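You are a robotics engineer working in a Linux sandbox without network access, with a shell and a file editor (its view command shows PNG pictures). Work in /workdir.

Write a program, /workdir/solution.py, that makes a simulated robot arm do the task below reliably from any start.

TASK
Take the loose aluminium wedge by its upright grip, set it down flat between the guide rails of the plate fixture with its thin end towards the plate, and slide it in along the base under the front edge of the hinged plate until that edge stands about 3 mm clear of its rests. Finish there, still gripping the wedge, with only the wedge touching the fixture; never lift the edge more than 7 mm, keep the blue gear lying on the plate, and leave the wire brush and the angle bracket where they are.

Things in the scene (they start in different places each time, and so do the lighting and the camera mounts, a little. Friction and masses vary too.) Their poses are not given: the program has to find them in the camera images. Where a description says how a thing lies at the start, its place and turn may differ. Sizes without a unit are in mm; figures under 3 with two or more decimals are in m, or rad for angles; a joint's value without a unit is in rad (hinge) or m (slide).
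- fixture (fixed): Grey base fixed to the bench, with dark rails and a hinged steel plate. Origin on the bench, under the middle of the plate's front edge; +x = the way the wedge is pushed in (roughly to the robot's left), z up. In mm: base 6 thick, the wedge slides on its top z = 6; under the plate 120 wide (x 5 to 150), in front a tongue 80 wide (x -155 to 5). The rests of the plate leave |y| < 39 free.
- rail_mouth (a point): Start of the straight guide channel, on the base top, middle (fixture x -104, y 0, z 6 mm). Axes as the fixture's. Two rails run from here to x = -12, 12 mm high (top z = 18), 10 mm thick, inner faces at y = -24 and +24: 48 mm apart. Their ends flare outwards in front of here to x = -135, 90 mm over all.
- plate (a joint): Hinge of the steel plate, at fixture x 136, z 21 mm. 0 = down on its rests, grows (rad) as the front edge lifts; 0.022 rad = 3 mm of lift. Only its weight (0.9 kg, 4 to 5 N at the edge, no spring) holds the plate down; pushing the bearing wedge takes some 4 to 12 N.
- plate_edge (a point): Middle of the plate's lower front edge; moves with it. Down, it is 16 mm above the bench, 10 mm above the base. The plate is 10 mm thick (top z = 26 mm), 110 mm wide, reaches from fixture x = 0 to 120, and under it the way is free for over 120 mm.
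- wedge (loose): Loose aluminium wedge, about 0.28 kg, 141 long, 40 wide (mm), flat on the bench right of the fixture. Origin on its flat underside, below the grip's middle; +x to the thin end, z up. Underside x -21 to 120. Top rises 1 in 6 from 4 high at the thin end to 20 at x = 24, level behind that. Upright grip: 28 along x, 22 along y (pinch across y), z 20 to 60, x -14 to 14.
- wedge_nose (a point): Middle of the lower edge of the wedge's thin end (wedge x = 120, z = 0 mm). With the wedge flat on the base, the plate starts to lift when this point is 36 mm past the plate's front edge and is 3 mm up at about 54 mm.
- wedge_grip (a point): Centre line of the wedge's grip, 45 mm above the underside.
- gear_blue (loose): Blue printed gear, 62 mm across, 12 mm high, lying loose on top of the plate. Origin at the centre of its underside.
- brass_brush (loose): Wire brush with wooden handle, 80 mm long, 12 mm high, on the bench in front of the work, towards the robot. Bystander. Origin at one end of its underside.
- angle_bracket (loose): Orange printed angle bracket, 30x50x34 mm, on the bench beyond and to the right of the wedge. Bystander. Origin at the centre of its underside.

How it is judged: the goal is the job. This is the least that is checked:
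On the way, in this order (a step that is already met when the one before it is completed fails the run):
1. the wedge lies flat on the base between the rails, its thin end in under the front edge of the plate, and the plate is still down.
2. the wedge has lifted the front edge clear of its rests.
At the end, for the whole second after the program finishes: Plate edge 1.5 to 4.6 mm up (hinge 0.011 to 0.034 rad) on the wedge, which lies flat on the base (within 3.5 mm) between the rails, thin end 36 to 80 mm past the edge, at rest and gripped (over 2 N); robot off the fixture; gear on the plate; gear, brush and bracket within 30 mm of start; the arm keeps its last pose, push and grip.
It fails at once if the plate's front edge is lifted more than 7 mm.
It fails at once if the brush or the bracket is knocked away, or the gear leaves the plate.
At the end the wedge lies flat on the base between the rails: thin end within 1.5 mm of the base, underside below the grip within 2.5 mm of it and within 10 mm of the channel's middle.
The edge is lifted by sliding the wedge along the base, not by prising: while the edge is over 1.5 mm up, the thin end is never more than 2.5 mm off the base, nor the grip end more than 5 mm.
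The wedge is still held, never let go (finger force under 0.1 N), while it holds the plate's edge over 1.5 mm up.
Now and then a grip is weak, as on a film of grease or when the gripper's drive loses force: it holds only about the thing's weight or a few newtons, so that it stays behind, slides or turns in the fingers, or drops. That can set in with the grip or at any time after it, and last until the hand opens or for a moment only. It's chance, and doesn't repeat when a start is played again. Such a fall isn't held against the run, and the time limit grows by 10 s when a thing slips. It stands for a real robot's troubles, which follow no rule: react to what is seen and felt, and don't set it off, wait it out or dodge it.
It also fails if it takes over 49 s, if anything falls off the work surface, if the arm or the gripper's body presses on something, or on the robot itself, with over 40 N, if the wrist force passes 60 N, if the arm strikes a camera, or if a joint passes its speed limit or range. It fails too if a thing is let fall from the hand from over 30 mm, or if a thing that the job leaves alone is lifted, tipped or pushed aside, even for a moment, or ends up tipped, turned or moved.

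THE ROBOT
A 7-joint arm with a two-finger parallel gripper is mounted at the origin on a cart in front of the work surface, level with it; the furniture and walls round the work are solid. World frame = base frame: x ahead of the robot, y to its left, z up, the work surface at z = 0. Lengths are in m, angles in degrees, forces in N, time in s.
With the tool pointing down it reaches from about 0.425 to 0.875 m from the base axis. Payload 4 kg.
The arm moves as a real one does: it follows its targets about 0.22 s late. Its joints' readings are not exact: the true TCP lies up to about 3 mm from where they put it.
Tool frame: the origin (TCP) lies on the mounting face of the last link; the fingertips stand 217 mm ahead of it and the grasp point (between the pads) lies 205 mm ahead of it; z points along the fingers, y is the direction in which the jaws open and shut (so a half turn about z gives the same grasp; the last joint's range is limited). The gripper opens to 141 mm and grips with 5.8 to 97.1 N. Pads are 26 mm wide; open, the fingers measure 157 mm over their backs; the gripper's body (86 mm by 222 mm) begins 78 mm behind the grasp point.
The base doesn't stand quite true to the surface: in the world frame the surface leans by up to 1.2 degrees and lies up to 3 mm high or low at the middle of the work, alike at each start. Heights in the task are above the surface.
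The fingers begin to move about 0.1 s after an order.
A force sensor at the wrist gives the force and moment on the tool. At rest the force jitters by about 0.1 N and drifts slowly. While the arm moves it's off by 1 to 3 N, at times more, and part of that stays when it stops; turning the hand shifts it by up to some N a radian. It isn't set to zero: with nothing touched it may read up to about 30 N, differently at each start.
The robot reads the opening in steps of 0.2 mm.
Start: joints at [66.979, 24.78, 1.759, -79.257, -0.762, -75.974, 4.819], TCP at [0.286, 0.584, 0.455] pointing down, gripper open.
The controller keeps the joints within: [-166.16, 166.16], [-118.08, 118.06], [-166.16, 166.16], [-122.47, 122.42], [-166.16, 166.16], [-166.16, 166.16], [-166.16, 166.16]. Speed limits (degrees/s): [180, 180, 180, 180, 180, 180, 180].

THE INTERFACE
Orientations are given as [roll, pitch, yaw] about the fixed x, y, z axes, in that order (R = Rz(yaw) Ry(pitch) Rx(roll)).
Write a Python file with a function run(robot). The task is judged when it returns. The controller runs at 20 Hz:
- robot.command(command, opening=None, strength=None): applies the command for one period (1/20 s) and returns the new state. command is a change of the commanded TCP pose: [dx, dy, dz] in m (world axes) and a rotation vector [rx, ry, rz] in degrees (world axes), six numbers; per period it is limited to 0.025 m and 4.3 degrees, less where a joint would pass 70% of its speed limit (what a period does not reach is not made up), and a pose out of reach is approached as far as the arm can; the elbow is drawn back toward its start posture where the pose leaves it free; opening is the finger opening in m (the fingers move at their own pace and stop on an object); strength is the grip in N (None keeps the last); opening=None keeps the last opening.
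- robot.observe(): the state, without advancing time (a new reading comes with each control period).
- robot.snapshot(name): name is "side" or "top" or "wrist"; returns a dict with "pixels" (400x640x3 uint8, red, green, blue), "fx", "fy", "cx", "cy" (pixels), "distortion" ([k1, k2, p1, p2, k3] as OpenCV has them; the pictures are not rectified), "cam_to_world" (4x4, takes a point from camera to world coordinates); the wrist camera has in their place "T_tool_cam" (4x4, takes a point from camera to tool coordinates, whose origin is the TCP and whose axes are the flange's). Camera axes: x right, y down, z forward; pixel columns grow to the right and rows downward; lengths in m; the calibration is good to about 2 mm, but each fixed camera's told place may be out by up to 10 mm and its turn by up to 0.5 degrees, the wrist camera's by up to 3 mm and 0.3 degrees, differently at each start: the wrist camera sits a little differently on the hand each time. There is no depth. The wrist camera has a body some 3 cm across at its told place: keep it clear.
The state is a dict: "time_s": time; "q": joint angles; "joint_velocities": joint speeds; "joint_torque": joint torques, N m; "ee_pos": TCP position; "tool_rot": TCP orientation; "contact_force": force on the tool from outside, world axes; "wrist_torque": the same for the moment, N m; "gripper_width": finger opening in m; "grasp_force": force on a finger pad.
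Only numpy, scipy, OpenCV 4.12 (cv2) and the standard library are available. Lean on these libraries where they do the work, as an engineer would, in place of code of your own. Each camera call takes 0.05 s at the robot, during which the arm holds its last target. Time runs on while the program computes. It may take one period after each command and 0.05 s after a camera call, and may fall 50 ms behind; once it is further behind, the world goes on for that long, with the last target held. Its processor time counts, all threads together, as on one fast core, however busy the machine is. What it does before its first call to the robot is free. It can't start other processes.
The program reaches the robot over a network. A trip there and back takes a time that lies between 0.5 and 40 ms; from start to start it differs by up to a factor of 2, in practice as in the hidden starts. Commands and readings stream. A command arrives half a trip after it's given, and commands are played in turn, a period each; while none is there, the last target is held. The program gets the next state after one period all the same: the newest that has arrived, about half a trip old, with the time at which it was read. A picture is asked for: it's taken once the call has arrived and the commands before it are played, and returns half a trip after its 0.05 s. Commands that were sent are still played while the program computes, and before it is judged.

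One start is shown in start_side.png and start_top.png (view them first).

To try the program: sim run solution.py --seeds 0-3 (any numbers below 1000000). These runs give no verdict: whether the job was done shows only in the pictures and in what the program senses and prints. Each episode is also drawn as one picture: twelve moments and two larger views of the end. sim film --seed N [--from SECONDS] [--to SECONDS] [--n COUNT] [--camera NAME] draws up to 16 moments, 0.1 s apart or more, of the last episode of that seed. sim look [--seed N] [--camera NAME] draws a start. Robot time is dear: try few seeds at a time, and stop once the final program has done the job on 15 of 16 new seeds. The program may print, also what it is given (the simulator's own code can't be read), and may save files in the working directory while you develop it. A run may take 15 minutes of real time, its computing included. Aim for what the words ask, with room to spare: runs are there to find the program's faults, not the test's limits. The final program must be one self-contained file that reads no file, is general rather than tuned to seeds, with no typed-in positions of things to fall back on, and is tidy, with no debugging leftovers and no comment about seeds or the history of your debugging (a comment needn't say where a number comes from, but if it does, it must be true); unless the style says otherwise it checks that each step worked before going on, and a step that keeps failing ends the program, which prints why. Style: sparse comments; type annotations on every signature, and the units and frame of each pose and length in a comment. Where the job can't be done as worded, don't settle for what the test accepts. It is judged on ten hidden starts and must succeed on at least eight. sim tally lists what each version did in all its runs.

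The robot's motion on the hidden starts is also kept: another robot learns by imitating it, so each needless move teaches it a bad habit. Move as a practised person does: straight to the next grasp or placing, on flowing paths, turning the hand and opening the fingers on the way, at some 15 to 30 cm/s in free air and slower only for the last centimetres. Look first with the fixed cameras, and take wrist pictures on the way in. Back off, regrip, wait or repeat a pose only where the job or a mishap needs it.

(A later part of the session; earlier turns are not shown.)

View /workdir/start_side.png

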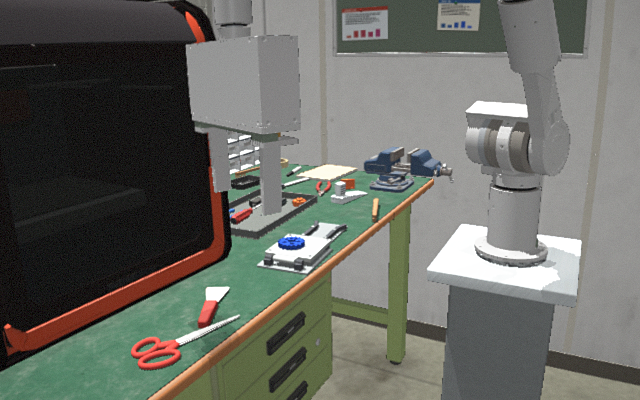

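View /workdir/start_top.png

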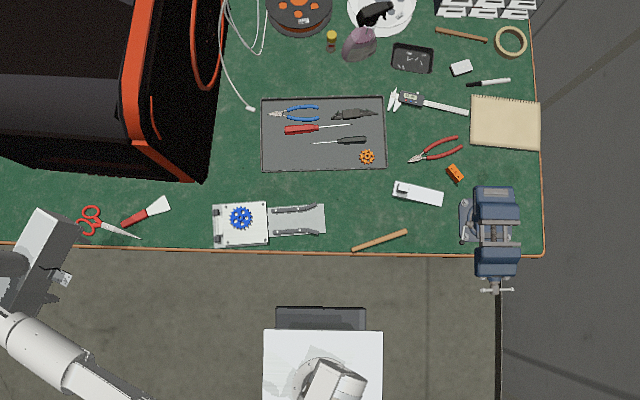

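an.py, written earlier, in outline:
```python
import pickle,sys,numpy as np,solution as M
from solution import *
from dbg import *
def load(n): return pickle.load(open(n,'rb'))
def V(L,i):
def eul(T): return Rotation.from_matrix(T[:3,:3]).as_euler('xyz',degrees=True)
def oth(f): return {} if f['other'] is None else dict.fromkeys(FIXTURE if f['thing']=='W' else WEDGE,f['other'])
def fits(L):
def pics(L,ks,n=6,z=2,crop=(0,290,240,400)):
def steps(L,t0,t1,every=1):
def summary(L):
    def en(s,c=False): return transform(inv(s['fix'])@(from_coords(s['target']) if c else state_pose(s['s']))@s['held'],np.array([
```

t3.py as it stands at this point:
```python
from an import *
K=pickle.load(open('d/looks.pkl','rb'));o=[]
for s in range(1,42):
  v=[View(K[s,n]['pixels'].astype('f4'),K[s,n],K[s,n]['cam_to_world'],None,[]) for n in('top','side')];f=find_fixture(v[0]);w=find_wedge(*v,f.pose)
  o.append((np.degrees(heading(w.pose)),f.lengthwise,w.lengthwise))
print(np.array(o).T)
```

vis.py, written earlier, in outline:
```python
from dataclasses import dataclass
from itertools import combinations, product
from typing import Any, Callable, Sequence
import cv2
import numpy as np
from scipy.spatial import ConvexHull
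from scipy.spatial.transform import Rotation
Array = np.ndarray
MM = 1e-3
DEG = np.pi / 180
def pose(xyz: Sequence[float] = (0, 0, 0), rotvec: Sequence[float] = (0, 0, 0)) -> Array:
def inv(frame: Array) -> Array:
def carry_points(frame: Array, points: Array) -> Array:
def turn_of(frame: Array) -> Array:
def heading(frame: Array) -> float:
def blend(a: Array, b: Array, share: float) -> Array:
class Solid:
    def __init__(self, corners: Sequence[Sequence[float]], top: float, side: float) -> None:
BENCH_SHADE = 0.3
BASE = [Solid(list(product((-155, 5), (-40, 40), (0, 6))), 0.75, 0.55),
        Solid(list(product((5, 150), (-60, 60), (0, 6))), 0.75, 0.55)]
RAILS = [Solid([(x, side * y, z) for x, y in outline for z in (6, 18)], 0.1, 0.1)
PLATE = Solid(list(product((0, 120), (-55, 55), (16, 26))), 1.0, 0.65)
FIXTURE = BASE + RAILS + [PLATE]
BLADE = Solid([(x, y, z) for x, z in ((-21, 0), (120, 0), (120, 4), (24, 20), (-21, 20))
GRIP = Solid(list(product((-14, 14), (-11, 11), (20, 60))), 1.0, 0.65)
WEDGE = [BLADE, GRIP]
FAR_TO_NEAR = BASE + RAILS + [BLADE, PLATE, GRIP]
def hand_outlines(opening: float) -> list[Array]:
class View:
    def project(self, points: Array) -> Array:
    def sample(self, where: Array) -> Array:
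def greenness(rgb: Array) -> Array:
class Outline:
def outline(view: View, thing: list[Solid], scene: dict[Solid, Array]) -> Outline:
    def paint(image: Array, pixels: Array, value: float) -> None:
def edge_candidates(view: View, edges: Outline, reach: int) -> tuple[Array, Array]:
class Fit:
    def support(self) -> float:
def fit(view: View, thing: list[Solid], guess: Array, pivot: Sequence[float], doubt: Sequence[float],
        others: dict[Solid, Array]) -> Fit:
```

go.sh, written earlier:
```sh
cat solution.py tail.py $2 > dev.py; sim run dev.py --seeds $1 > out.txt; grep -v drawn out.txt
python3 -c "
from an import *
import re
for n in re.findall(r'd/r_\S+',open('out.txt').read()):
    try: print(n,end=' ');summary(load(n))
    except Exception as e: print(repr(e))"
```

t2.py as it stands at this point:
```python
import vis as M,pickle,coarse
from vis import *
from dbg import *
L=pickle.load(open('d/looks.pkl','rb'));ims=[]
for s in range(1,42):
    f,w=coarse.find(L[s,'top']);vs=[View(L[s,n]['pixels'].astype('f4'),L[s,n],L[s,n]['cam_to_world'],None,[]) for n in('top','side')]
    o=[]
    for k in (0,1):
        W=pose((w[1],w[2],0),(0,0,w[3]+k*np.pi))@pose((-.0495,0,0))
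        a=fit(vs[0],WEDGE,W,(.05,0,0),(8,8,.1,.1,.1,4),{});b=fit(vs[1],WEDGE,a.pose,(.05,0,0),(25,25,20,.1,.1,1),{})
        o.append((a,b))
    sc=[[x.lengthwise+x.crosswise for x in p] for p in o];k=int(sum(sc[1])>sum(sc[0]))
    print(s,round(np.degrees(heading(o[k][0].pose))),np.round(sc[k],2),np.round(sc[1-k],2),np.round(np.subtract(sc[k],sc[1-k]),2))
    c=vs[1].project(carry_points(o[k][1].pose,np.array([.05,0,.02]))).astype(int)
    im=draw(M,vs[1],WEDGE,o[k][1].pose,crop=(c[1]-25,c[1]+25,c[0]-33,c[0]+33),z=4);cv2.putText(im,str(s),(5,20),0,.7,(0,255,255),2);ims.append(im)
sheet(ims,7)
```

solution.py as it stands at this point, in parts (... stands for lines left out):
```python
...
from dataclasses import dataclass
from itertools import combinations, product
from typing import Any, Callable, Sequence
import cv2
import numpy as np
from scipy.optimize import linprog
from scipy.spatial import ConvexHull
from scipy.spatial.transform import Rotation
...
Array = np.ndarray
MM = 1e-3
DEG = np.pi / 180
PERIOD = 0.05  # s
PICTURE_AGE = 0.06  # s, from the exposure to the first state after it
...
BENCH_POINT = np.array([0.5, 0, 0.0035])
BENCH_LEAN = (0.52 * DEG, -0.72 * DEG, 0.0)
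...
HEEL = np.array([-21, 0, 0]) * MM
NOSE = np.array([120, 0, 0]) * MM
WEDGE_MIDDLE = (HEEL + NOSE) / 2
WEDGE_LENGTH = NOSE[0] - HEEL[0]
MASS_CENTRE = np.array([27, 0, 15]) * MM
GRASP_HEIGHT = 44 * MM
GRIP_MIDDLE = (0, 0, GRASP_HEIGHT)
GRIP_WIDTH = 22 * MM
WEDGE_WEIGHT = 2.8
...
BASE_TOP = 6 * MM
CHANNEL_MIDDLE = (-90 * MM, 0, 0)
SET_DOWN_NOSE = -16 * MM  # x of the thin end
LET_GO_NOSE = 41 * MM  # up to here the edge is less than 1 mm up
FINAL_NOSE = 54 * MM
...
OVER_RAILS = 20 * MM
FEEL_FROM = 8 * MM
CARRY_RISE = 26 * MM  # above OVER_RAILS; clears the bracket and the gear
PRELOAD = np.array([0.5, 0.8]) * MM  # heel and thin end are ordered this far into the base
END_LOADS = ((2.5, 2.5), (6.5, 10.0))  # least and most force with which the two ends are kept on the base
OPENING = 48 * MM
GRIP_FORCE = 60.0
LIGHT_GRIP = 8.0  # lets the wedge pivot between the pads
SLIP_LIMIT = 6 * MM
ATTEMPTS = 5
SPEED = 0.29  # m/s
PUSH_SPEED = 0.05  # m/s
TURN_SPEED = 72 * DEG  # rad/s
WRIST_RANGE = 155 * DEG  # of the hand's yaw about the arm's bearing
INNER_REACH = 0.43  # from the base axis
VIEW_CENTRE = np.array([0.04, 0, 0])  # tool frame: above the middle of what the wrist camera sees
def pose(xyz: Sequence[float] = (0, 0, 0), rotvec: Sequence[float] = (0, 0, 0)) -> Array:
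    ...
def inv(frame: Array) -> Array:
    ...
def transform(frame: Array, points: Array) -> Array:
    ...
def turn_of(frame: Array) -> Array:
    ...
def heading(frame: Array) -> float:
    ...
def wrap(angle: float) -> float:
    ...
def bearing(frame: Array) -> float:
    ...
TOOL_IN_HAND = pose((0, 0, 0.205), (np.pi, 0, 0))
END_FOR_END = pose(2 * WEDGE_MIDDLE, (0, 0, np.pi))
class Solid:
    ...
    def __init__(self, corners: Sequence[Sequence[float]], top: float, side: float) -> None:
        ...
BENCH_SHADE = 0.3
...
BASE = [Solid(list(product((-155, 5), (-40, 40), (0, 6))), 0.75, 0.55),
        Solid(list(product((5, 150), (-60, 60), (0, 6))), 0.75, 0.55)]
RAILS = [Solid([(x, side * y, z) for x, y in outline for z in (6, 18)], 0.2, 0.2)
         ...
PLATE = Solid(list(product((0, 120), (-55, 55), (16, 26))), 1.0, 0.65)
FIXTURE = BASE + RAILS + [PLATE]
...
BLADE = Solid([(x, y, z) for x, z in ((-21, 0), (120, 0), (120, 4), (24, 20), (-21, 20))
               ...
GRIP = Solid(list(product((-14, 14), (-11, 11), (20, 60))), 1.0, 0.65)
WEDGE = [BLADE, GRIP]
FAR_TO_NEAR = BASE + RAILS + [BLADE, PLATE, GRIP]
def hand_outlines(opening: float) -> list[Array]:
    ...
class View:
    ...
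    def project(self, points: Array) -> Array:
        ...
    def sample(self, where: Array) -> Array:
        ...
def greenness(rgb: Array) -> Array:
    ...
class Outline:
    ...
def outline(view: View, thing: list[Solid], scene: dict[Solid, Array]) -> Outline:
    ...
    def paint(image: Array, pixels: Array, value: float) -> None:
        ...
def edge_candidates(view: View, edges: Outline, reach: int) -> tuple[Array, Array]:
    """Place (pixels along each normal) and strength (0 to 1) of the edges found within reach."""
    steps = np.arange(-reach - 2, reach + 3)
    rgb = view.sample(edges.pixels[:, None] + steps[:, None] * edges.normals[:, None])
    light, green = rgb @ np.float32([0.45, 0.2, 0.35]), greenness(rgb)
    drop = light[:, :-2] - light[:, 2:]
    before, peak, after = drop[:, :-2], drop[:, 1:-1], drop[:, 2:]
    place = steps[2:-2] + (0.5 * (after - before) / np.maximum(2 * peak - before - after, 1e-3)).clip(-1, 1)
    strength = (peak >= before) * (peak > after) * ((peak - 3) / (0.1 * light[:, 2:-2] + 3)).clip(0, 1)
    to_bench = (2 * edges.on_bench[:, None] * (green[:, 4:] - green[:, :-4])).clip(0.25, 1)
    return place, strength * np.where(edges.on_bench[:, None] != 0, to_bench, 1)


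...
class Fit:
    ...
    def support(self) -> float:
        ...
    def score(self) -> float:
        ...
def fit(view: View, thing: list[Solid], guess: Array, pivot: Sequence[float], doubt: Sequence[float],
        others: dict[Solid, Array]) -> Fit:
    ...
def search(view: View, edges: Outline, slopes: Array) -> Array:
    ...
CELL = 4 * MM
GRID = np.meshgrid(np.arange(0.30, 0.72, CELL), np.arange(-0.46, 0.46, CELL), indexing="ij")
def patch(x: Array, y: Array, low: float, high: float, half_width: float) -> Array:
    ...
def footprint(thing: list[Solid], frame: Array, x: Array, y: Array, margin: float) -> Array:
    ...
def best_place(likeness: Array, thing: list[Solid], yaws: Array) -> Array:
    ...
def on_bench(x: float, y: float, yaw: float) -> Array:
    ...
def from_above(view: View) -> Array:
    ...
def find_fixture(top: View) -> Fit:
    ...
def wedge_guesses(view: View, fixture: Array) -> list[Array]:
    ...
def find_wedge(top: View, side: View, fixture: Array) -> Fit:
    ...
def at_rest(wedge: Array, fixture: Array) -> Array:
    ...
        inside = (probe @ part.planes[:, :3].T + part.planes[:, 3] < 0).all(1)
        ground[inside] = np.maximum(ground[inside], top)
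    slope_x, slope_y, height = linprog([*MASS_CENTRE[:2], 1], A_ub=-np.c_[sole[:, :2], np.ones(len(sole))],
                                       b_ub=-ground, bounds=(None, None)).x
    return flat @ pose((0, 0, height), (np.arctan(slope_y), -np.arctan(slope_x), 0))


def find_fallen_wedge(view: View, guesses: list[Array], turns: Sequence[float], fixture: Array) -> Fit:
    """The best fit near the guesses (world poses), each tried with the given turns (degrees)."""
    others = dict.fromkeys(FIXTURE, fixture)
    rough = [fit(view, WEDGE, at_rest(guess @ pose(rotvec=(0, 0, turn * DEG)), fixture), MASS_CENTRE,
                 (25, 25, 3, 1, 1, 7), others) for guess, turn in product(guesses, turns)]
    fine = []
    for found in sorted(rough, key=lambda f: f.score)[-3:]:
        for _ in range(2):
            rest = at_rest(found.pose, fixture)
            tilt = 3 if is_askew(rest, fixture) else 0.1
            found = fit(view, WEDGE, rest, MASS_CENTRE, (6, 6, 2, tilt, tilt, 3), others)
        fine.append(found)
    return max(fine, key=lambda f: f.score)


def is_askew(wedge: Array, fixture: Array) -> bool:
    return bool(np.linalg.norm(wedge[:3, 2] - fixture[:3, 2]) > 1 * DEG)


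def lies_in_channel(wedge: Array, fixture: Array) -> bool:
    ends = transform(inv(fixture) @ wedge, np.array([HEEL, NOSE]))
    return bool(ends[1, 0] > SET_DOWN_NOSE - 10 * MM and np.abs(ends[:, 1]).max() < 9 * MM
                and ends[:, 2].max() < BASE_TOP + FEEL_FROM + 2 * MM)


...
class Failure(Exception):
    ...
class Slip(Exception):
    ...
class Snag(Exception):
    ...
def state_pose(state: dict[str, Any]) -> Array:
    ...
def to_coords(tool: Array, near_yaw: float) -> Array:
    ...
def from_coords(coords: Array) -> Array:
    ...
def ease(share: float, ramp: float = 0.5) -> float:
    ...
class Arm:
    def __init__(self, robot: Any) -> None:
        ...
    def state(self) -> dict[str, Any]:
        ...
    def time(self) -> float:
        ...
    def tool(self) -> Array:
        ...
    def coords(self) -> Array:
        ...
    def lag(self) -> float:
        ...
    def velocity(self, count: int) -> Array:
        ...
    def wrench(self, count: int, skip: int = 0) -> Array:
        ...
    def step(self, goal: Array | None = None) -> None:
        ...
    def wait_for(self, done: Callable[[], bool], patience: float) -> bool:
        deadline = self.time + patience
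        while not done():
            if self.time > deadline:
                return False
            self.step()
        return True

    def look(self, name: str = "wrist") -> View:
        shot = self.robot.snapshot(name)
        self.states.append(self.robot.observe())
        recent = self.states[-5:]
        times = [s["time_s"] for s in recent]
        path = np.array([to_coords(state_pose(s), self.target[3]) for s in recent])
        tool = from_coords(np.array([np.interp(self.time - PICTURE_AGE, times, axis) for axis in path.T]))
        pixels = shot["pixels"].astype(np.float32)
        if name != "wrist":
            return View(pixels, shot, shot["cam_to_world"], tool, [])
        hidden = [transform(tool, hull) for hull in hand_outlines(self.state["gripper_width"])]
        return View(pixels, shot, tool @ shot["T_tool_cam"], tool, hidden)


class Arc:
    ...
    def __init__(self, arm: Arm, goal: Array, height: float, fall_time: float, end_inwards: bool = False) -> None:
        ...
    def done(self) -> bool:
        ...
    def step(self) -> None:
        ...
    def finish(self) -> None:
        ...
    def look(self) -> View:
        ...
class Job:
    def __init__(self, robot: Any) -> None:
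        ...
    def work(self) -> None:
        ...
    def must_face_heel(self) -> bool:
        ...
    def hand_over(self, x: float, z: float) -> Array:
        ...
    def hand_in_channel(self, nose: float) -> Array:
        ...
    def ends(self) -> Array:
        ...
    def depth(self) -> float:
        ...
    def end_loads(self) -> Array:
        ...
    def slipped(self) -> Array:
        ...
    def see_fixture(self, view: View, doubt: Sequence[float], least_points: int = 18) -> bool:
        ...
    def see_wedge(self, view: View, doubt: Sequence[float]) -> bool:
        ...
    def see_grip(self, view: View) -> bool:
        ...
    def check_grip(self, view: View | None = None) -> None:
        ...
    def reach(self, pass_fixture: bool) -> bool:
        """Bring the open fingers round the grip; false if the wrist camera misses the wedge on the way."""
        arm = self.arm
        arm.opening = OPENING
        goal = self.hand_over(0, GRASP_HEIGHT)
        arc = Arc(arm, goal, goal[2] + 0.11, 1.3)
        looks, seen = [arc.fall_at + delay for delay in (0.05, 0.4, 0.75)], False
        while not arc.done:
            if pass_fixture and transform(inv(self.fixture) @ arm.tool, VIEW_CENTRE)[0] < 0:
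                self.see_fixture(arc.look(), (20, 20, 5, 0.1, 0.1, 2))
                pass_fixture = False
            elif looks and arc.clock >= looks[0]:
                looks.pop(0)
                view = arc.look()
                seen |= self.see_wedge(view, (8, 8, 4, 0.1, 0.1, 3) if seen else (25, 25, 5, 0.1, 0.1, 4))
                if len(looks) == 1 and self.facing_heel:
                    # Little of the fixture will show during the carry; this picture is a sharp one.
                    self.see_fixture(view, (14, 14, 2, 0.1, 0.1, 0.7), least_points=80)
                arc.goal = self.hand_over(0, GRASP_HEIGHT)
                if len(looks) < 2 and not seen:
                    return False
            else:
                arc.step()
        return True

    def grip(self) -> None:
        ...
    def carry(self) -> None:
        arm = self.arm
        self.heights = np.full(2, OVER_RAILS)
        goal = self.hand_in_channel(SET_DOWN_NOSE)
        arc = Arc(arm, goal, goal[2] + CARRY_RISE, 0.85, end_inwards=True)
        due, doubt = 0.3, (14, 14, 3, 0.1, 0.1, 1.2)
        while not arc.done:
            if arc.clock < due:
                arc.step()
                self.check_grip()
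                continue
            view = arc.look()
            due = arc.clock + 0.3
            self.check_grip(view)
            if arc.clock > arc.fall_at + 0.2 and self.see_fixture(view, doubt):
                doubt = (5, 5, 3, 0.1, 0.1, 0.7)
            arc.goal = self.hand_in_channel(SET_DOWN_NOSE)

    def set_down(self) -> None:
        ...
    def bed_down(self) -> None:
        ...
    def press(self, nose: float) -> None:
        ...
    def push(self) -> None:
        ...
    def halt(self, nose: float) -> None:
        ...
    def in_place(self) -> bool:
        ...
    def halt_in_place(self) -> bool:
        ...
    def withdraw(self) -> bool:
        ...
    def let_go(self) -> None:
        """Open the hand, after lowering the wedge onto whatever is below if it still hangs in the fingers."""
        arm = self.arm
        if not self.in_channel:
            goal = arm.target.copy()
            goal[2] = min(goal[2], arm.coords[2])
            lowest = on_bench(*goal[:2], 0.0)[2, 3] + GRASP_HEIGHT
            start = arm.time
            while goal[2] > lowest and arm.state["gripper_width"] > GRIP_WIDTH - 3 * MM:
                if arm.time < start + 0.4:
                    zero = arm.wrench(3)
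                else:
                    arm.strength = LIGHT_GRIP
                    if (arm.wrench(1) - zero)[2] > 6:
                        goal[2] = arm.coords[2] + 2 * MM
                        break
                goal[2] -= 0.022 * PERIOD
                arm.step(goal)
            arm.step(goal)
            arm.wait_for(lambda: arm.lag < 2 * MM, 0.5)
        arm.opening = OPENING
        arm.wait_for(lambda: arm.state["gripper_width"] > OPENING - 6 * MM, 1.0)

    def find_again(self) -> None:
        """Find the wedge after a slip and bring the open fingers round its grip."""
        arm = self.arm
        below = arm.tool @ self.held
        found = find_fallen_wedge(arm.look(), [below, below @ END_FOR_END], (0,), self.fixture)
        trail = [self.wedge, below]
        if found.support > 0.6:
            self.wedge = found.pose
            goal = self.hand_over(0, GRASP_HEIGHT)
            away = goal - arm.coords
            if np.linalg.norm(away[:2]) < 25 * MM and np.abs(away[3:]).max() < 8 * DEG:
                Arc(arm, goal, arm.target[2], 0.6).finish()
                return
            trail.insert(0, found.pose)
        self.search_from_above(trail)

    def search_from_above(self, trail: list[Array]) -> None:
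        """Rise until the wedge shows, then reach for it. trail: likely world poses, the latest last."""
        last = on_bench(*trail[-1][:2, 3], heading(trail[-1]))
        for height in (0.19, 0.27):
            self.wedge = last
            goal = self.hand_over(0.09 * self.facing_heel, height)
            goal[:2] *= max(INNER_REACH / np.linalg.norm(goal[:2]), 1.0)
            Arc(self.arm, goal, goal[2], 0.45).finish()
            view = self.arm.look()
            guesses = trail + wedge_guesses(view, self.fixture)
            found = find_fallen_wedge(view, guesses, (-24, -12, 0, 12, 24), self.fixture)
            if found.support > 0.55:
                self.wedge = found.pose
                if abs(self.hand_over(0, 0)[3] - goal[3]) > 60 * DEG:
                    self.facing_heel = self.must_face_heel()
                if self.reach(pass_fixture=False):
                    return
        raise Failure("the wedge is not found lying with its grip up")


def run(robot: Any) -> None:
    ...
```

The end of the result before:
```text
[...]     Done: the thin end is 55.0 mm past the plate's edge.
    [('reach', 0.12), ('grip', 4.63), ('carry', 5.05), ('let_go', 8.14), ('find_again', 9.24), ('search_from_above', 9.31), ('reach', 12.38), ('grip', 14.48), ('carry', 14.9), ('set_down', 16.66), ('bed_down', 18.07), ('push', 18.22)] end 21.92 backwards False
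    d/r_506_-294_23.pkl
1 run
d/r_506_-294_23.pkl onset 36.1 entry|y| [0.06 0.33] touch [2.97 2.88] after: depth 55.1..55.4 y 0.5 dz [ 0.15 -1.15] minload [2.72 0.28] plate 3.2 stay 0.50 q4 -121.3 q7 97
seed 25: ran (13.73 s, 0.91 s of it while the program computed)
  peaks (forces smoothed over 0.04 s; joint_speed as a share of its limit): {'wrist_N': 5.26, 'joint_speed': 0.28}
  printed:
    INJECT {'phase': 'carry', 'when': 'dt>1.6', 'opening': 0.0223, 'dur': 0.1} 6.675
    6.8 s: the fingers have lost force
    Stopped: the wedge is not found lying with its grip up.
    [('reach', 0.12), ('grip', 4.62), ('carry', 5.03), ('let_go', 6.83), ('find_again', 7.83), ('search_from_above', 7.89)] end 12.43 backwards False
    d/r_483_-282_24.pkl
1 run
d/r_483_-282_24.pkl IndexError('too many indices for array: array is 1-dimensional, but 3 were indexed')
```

```bash
cd /workdir; sim film --seed 27 --from 6.0 --to 9.6 --n 12 --camera wrist; sim film --seed 27 --from 6.0 --to 9.6 --n 6 --camera side; python3 -c "
from an import *
L=load('d/r_483_-282_24.pkl');K=[k for k,f in enumerate(L['fits']) if L['views'][f['view']]['t']>7];fits(dict(L,fits=[L['fits'][k] for k in K if L['fits'][k]['doubt'][0]<10]))
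sheet([v['lens']['pixels'][:290,:,::-1] for v in L['views'][-4:]],2)"; ls -t pics | head -3
```

View /workdir/v.png

```text
picture: /workdir/pics/part_1_27.png
picture: /workdir/pics/part_2_27.png
0 v11 7.89 W find_fallen [577.28 -60.18   4.02] [  -0.09    0.88 -150.24] d [ 0.17 -0.13  0.10] [ 0.00 -0.00  0.06] 0.12 0.04 193
1 v11 7.89 W find_fallen [577.22 -59.71   4.12] [  -0.09    0.88 -150.34] d [-0.18 -0.48  0.19] [ 0.00 -0.00 -0.11] 0.12 0.03 205
2 v11 7.89 W find_fallen [ 492.99 -101.50    3.92] [ 0.23 -0.86 20.16] d [-1.24  0.10  1.43] [-0.01 -0.00 -0.04] 0.62 0.04 216
3 v11 7.89 W find_fallen [ 492.81 -101.58    3.89] [ 0.23 -0.86 20.16] d [-0.18  0.01  1.40] [-0.01 -0.00  0.01] 0.62 0.04 216
4 v12 9.28 W find_fallen [ 474.51 -107.71    3.02] [ 0.24 -0.86 20.43] d [-0.94  0.05  0.82] [ 0.00 -0.00  0.15] 0.75 0.28 159
5 v12 9.28 W find_fallen [ 474.45 -107.74    2.99] [ 0.24 -0.86 20.43] d [-0.05 -0.00  0.79] [ 0.00 -0.00  0.01] 0.75 0.28 158
6 v12 9.28 W find_fallen [558.15 -76.67   5.55] [  -0.24    0.86 -159.51] d [0.72 0.12 2.02] [-0.00 -0.00 -0.04] 0.70 0.36 142
7 v12 9.28 W find_fallen [558.11 -76.68   5.52] [  -0.24    0.86 -159.51] d [ 0.01 -0.01  1.99] [-0.00 -0.00  0.01] 0.70 0.36 142
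8 v12 9.28 W find_fallen [558.15 -76.67   5.55] [  -0.24    0.86 -159.51] d [0.75 0.04 2.02] [-0.00 -0.00 -0.00] 0.70 0.36 142
9 v12 9.28 W find_fallen [558.11 -76.68   5.52] [  -0.24    0.86 -159.51] d [ 0.01 -0.01  1.99] [-0.00 -0.00  0.01] 0.70 0.36 142
10 v13 10.94 W find_fallen [ 474.03 -107.20    2.93] [ 0.24 -0.86 20.46] d [-0.29  0.07  0.73] [ 0.00 -0.00  0.11] 0.79 0.32 117
11 v13 10.94 W find_fallen [ 474.03 -107.21    2.93] [ 0.24 -0.86 20.46] d [ 0.00 -0.00  0.73] [ 0.00 -0.00  0.00] 0.79 0.32 117
12 v13 10.94 W find_fallen [560.57 -74.99   4.71] [  -0.24    0.86 -159.44] d [0.37 0.16 1.13] [-0.00 -0.00 -0.10] 0.78 0.34 112
13 v13 10.94 W find_fallen [560.55 -75.00   4.70] [  -0.24    0.86 -159.44] d [-0.00 -0.00  1.12] [-0.00 -0.00  0.00] 0.78 0.34 112
14 v13 10.94 W find_fallen [560.57 -74.99   4.71] [  -0.24    0.86 -159.44] d [0.31 0.03 1.13] [-0.00 -0.00  0.00] 0.78 0.34 112
15 v13 10.94 W find_fallen [560.56 -75.00   4.70] [  -0.24    0.86 -159.44] d [-0.01 -0.00  1.12] [-0.00 -0.00 -0.00] 0.78 0.34 112
part_2_27.png
part_1_27.png
film_26_25.png
```

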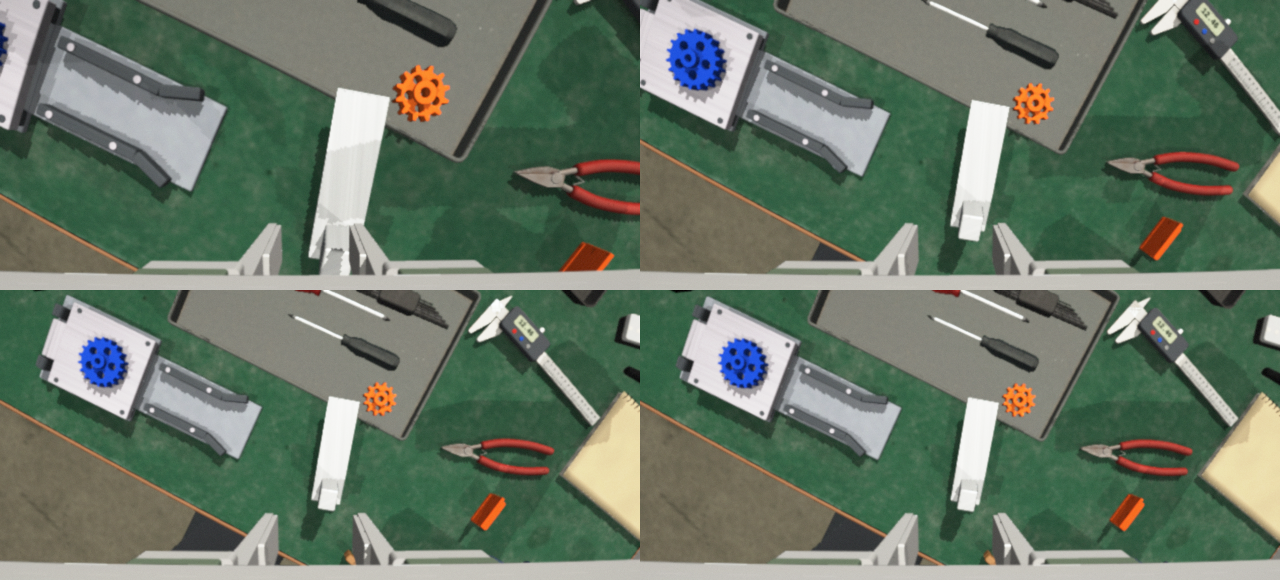

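View /workdir/pics/part_1_27.png

View /workdir/pics/part_2_27.png

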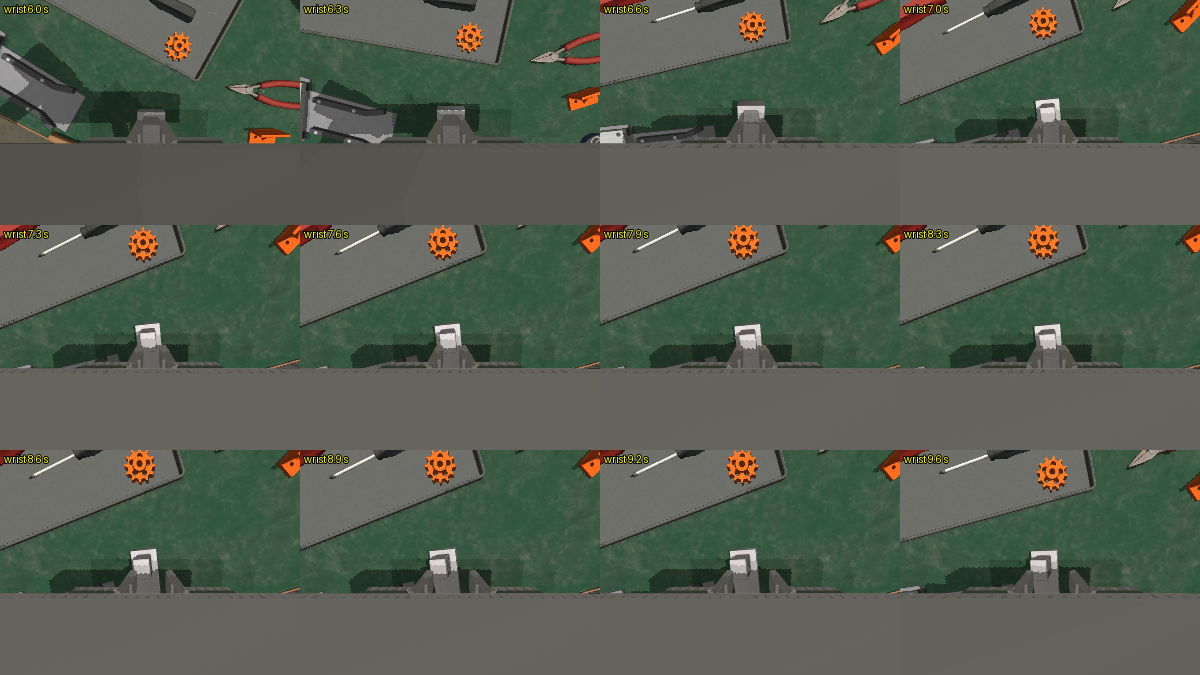

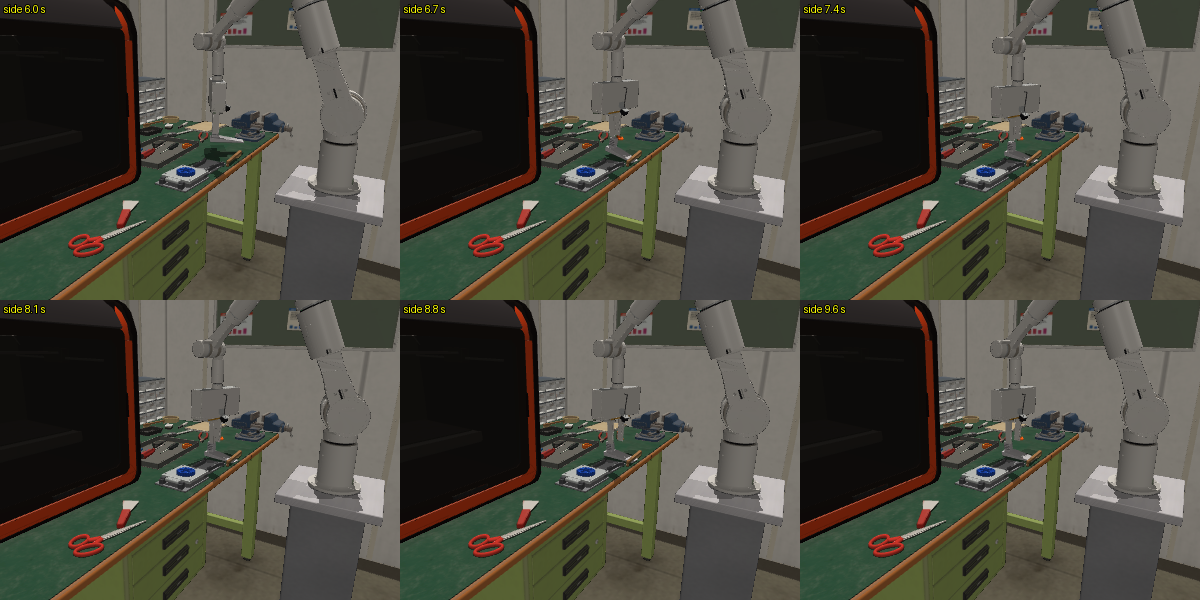

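```bash
cd /workdir; python3 - <<'E'
s=open('solution.py').read()
def rep(a,b):
    global s
    assert a in s,a
    s=s.replace(a,b)
a=s.index("    fine = []\n");b=s.index("def is_askew")
s=s[:a]+'''    starts: list[Array] = []
    for found in sorted(rough, key=lambda f: -f.score):
        if all(np.abs(transform(inv(start) @ found.pose, NOSE) - NOSE).max() > 8 * MM for start in starts):
            starts.append(found.pose)
    resting, propped = [], []
    for start in starts[:3]:
        found = start
        for _ in range(2):
            rest = at_rest(found, fixture)
            tilt = 3 if is_askew(rest, fixture) else 0.1
            result = fit(view, WEDGE, rest, MASS_CENTRE, (6, 6, 2, tilt, tilt, 3), others)
            found = result.pose
        resting.append(result)
        # The thin end may have come to lie on something else.
        for pitch in (-4 * DEG, -10 * DEG):
            raised = at_rest(start, fixture) @ pose(HEEL, (0, pitch, 0)) @ pose(-HEEL)
            result = fit(view, WEDGE, raised, HEEL, (14, 6, 1, 2, 4, 3), others)
            propped.append(fit(view, WEDGE, result.pose, HEEL, (3, 3, 2, 6, 3, 2), others))
    best, best_propped = (max(fits, key=lambda f: f.score) for fits in (resting, propped))
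    return best_propped if best_propped.score > best.score + 0.15 else best


'''+s[b:]
rep('''    def look(self, name''','''    def feel_way(self, goal: Array) -> bool:
        """Creep straight to the coordinates `goal`; back off and return false on meeting something."""
        start, zero = self.target, self.wrench(3)
        way = goal - start
        steps = int(max(np.linalg.norm(way[:3]) / 0.028, np.linalg.norm(way[3:]) / (20 * DEG)) / PERIOD) + 4
        for count in range(1, steps + 4):
            self.step(start + ease(count / steps, 0.15) * way)
            if np.linalg.norm((self.wrench(1) - zero)[:3]) > 7:
                self.step(self.coords + (0, 0, 4 * MM, 0, 0, 0))
                return False
        return True

    def look(self, name''')
rep('''        goal = self.hand_over(0, GRASP_HEIGHT)
        arc = Arc(arm, goal, goal[2] + 0.11, 1.3)
''','''        # A wedge that has fallen onto the fixture or lies tilted is less surely known: feel the last of the way.
        unsure = not lies_on_bench(self.wedge, self.fixture)
        height = GRASP_HEIGHT + 32 * MM * unsure
        goal = self.hand_over(0, height)
        arc = Arc(arm, goal, goal[2] + GRASP_HEIGHT + 0.11 - height, 1.3)
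''')
rep('''                seen |= self.see_wedge(view, (8, 8, 4, 0.1, 0.1, 3) if seen else (25, 25, 5, 0.1, 0.1, 4))
''','''                off, tilt = 8 if seen else 25, 2 if is_askew(self.wedge, self.fixture) else 0.1
                seen |= self.see_wedge(view, (off, off, 4, tilt, tilt, 4))
''')
rep("arc.goal = self.hand_over(0, GRASP_HEIGHT)","arc.goal = self.hand_over(0, height)")
rep('''                arc.step()
        return True
''','''                arc.step()
        return not unsure or arm.feel_way(self.hand_over(0, GRASP_HEIGHT))
''')
rep("def lies_in_channel(",'''def lies_on_bench(wedge: Array, fixture: Array) -> bool:
    return not is_askew(wedge, fixture) and wedge[2, 3] < on_bench(*wedge[:2, 3], 0.0)[2, 3] + 8 * MM


def lies_in_channel(''')
rep('''            away = goal - arm.coords
            if np.linalg.norm(away[:2]) < 25 * MM and np.abs(away[3:]).max() < 8 * DEG:
                Arc(arm, goal, arm.target[2], 0.6).finish()
                return
''','''            away = inv(arm.tool) @ from_coords(goal)
            if ((np.abs(away[:2, 3]) < (25 * MM, 9 * MM)).all() and np.linalg.norm(turn_of(away)) < 8 * DEG
                    and not is_askew(self.wedge, self.fixture) and arm.feel_way(goal)):
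                return
''')
rep('''            goal = arm.target.copy()
            goal[2] = min(goal[2], arm.coords[2])
''','''            goal = arm.coords + 0.4 * (arm.target - arm.coords)
            goal[2] = min(goal[2], arm.coords[2])
''')
rep("for height in (0.19, 0.27):","for height in (0.19, 0.23, 0.27):")
rep('''        last = on_bench(*trail[-1][:2, 3], heading(trail[-1]))
''','''        last = on_bench(*trail[-1][:2, 3], heading(trail[-1]))
''')
open('solution.py','w').write(s)
E
python3 -c "
from an import *
import time
for n in ('483_-282_24','506_-294_23','457_-269_21','511_-115_16','418_-196_15','432_-180_17'):
  L=load('d/r_%s.pkl'%n);vs=sorted({f['view'] for f in L['fits'] if f['by'] in('find_fallen_wedge','<listcomp>')})
  for i in vs:
    F=[f for f in L['fits'] if f['view']==i and f['doubt'][0]==25 and f['by']!='see_wedge'];fx=F[0]['other'];t=time.time()
    r=find_fallen_wedge(V(L,i),[f['guess'] for f in F],(0,),fx);print(n,i,len(F),(inv(fx)@r.pose)[:3,3]*1e3,eul(inv(fx)@r.pose),'%.2f %.2f'%(r.lengthwise,r.crosswise),'%.2fs'%(time.time()-t))
"
```

```text
483_-282_24 11 2 [-286.19   16.36    4.37] [ -0.59 -11.46 -72.93] 0.88 0.31 0.18s
483_-282_24 12 20 [-285.25   16.83    6.45] [  0.33  -9.38 -73.09] 0.87 0.47 0.51s
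483_-282_24 13 20 [-284.64   17.16    6.90] [  0.31  -9.39 -73.08] 0.87 0.46 0.46s
506_-294_23 14 2 [-127.45   -5.42   14.74] [-15.05   0.57  -0.82] 0.34 0.34 0.18s
506_-294_23 15 20 [-192.58    0.05    3.58] [ 0.17 -5.75  0.08] 0.92 0.97 0.44s
506_-294_23 16 20 [-192.61    0.22    3.51] [ 0.09 -5.67  0.11] 0.92 0.97 0.47s
457_-269_21 15 1 [-167.33    2.63    6.62] [-0.08 -4.26 -1.75] 0.92 0.99 0.07s
457_-269_21 16 20 [-168.76    2.82    6.98] [ 0.00  0.00 -1.62] 0.88 0.95 0.51s
511_-115_16 11 1 [-211.77   18.20    0.51] [  0.02  -0.01 -93.93] 0.07 0.22 0.10s
511_-115_16 12 20 [-211.43   17.61    1.89] [   0.01   -0.00 -115.95] 0.92 0.91 0.52s
418_-196_15 9 1 [-446.77   93.12    2.20] [  0.00   0.02 -27.48] 0.88 0.92 0.09s
418_-196_15 10 25 [-444.20   98.71    2.23] [ -0.00   0.02 -29.81] 0.91 0.96 0.53s
418_-196_15 16 1 [-443.52   99.22    1.68] [  0.00   0.02 -29.56] 0.82 0.82 0.09s
432_-180_17 7 1 [-247.25    1.46    2.61] [  0.03   0.02 -73.76] 0.95 0.89 0.09s
432_-180_17 14 1 [-156.33   -1.86    8.94] [ 0.01 -0.01  0.83] 0.88 0.93 0.08s
```

```bash
cd /workdir; sed -i 's/\.clip(0.25, 1)/.clip(0.45, 1)/; s/if found.support > 0.55:/if found.support > 0.4 and found.score > 1.25:/' solution.py; python3 t3.py | head -3; sed -i 's/import vis as M/import solution as M/; s/from vis import/from solution import/; s/carry_points/transform/' t2.py; python3 t2.py | awk '{print $(NF-1)+0, $0}' | python3 -c "
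import sys,re
print(sorted(round(sum(map(float,re.findall(r'-?\d+\.\d*',l.rsplit('[',1)[1]))),2) for l in sys.stdin)[:8])"
python3 - <<'E'
import json
json.dump([dict(phase='carry',when='dt>1.0',opening=.02197,shut=99),
dict(phase='carry',when='dt>1.6',opening=.0223,dur=.1),
dict(phase='carry',when='dt>1.5',opening=.02197,shut=99)],open('inj.json','w'))
E
for s in 27 25 13; do bash go.sh $s inject.py; done
```

```text
[[-139.20 -106.01   -4.71  -94.42   77.08   95.97   41.68   72.40  -62.39    9.04 -127.61   74.65  -57.05  -58.84  -52.95  -82.28  149.25 -110.64   90.87  -17.13  -15.52   95.94   80.88  -53.86  -41.51  -68.92 -138.84
  -163.07  128.21   34.87   87.00  131.88  173.89   67.16  133.18   54.35  129.98  151.43   60.03  114.00 -164.99]
 [   0.85    0.85    0.89    0.87    0.88    0.86    0.89    0.86    0.80    0.90    0.75    0.89    0.80    0.86    0.77    0.87    0.88    0.90    0.83    0.73    0.89    0.86    0.80    0.87    0.85    0.87    0.90
[0.31, 0.34, 0.38, 0.4, 0.46, 0.54, 0.59, 0.62]
seed 27: ran (20.36 s, 0.23 s of it while the program computed)
  peaks (forces smoothed over 0.04 s; joint_speed as a share of its limit): {'wrist_N': 30.1, 'joint_speed': 0.46}
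  printed:
    INJECT {'phase': 'carry', 'when': 'dt>1.0', 'opening': 0.02197, 'shut': 99} 5.9167
    6.5 s: the wedge has moved in the fingers
    Done: the thin end is 53.8 mm past the plate's edge.
    [('reach', 0.12), ('grip', 4.47), ('carry', 4.88), ('let_go', 6.54), ('find_again', 8.84), ('grip', 10.43), ('carry', 10.85), ('set_down', 13.57), ('bed_down', 14.79), ('push', 14.84)] end 19.06 backwards True
    d/r_431_-207_25.pkl
1 run
d/r_431_-207_25.pkl onset 34.5 entry|y| [0.07 0.56] touch [4.60 4.68] after: depth 53.7..53.8 y 0.8 dz [ 0.13 -0.73] minload [14.23  5.73] plate nan stay 0.05 q4 -117.7 q7 91
seed 25: ran (23.08 s, 0.76 s of it while the program computed)
  peaks (forces smoothed over 0.04 s; joint_speed as a share of its limit): {'wrist_N': 8.06, 'joint_speed': 0.28}
  printed:
    INJECT {'phase': 'carry', 'when': 'dt>1.6', 'opening': 0.0223, 'dur': 0.1} 6.675
    6.8 s: the fingers have lost force
    Done: the thin end is 54.8 mm past the plate's edge.
    [('reach', 0.12), ('grip', 4.62), ('carry', 5.03), ('let_go', 6.83), ('find_again', 7.92), ('search_from_above', 7.99), ('reach', 9.45), ('grip', 13.08), ('carry', 13.49), ('set_down', 16.12), ('bed_down', 17.38), ('push', 17.78)] end 21.73 backwards False
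    d/r_483_-282_26.pkl
1 run
d/r_483_-282_26.pkl onset 35.5 entry|y| [0.07 0.40] touch [4.06 3.16] after: depth 54.8..54.9 y 0.3 dz [ 0.03 -1.59] minload [4.60 1.12] plate 3.2 stay 0.43 q4 -119.7 q7 84
seed 13: ran (15.2 s, 0.12 s of it while the program computed)
  peaks (forces smoothed over 0.04 s; joint_speed as a share of its limit): {'wrist_N': 10.35, 'joint_speed': 0.37}
  printed:
    INJECT {'phase': 'carry', 'when': 'dt>1.5', 'opening': 0.02197, 'shut': 99} 6.0167
    Done: the thin end is 56.8 mm past the plate's edge.
    [('reach', 0.12), ('grip', 4.08), ('carry', 4.49), ('set_down', 8.03), ('bed_down', 9.6), ('push', 9.6)] end 13.90 backwards False
    d/r_534_-118_27.pkl
1 run
d/r_534_-118_27.pkl onset 35.9 entry|y| [0.10 0.31] touch [1.85 1.84] after: depth 56.8..57.0 y 1.1 dz [-0.07 -0.12] minload [1.16 0.93] plate 3.4 stay 0.39 q4 -116.0 q7 74
```

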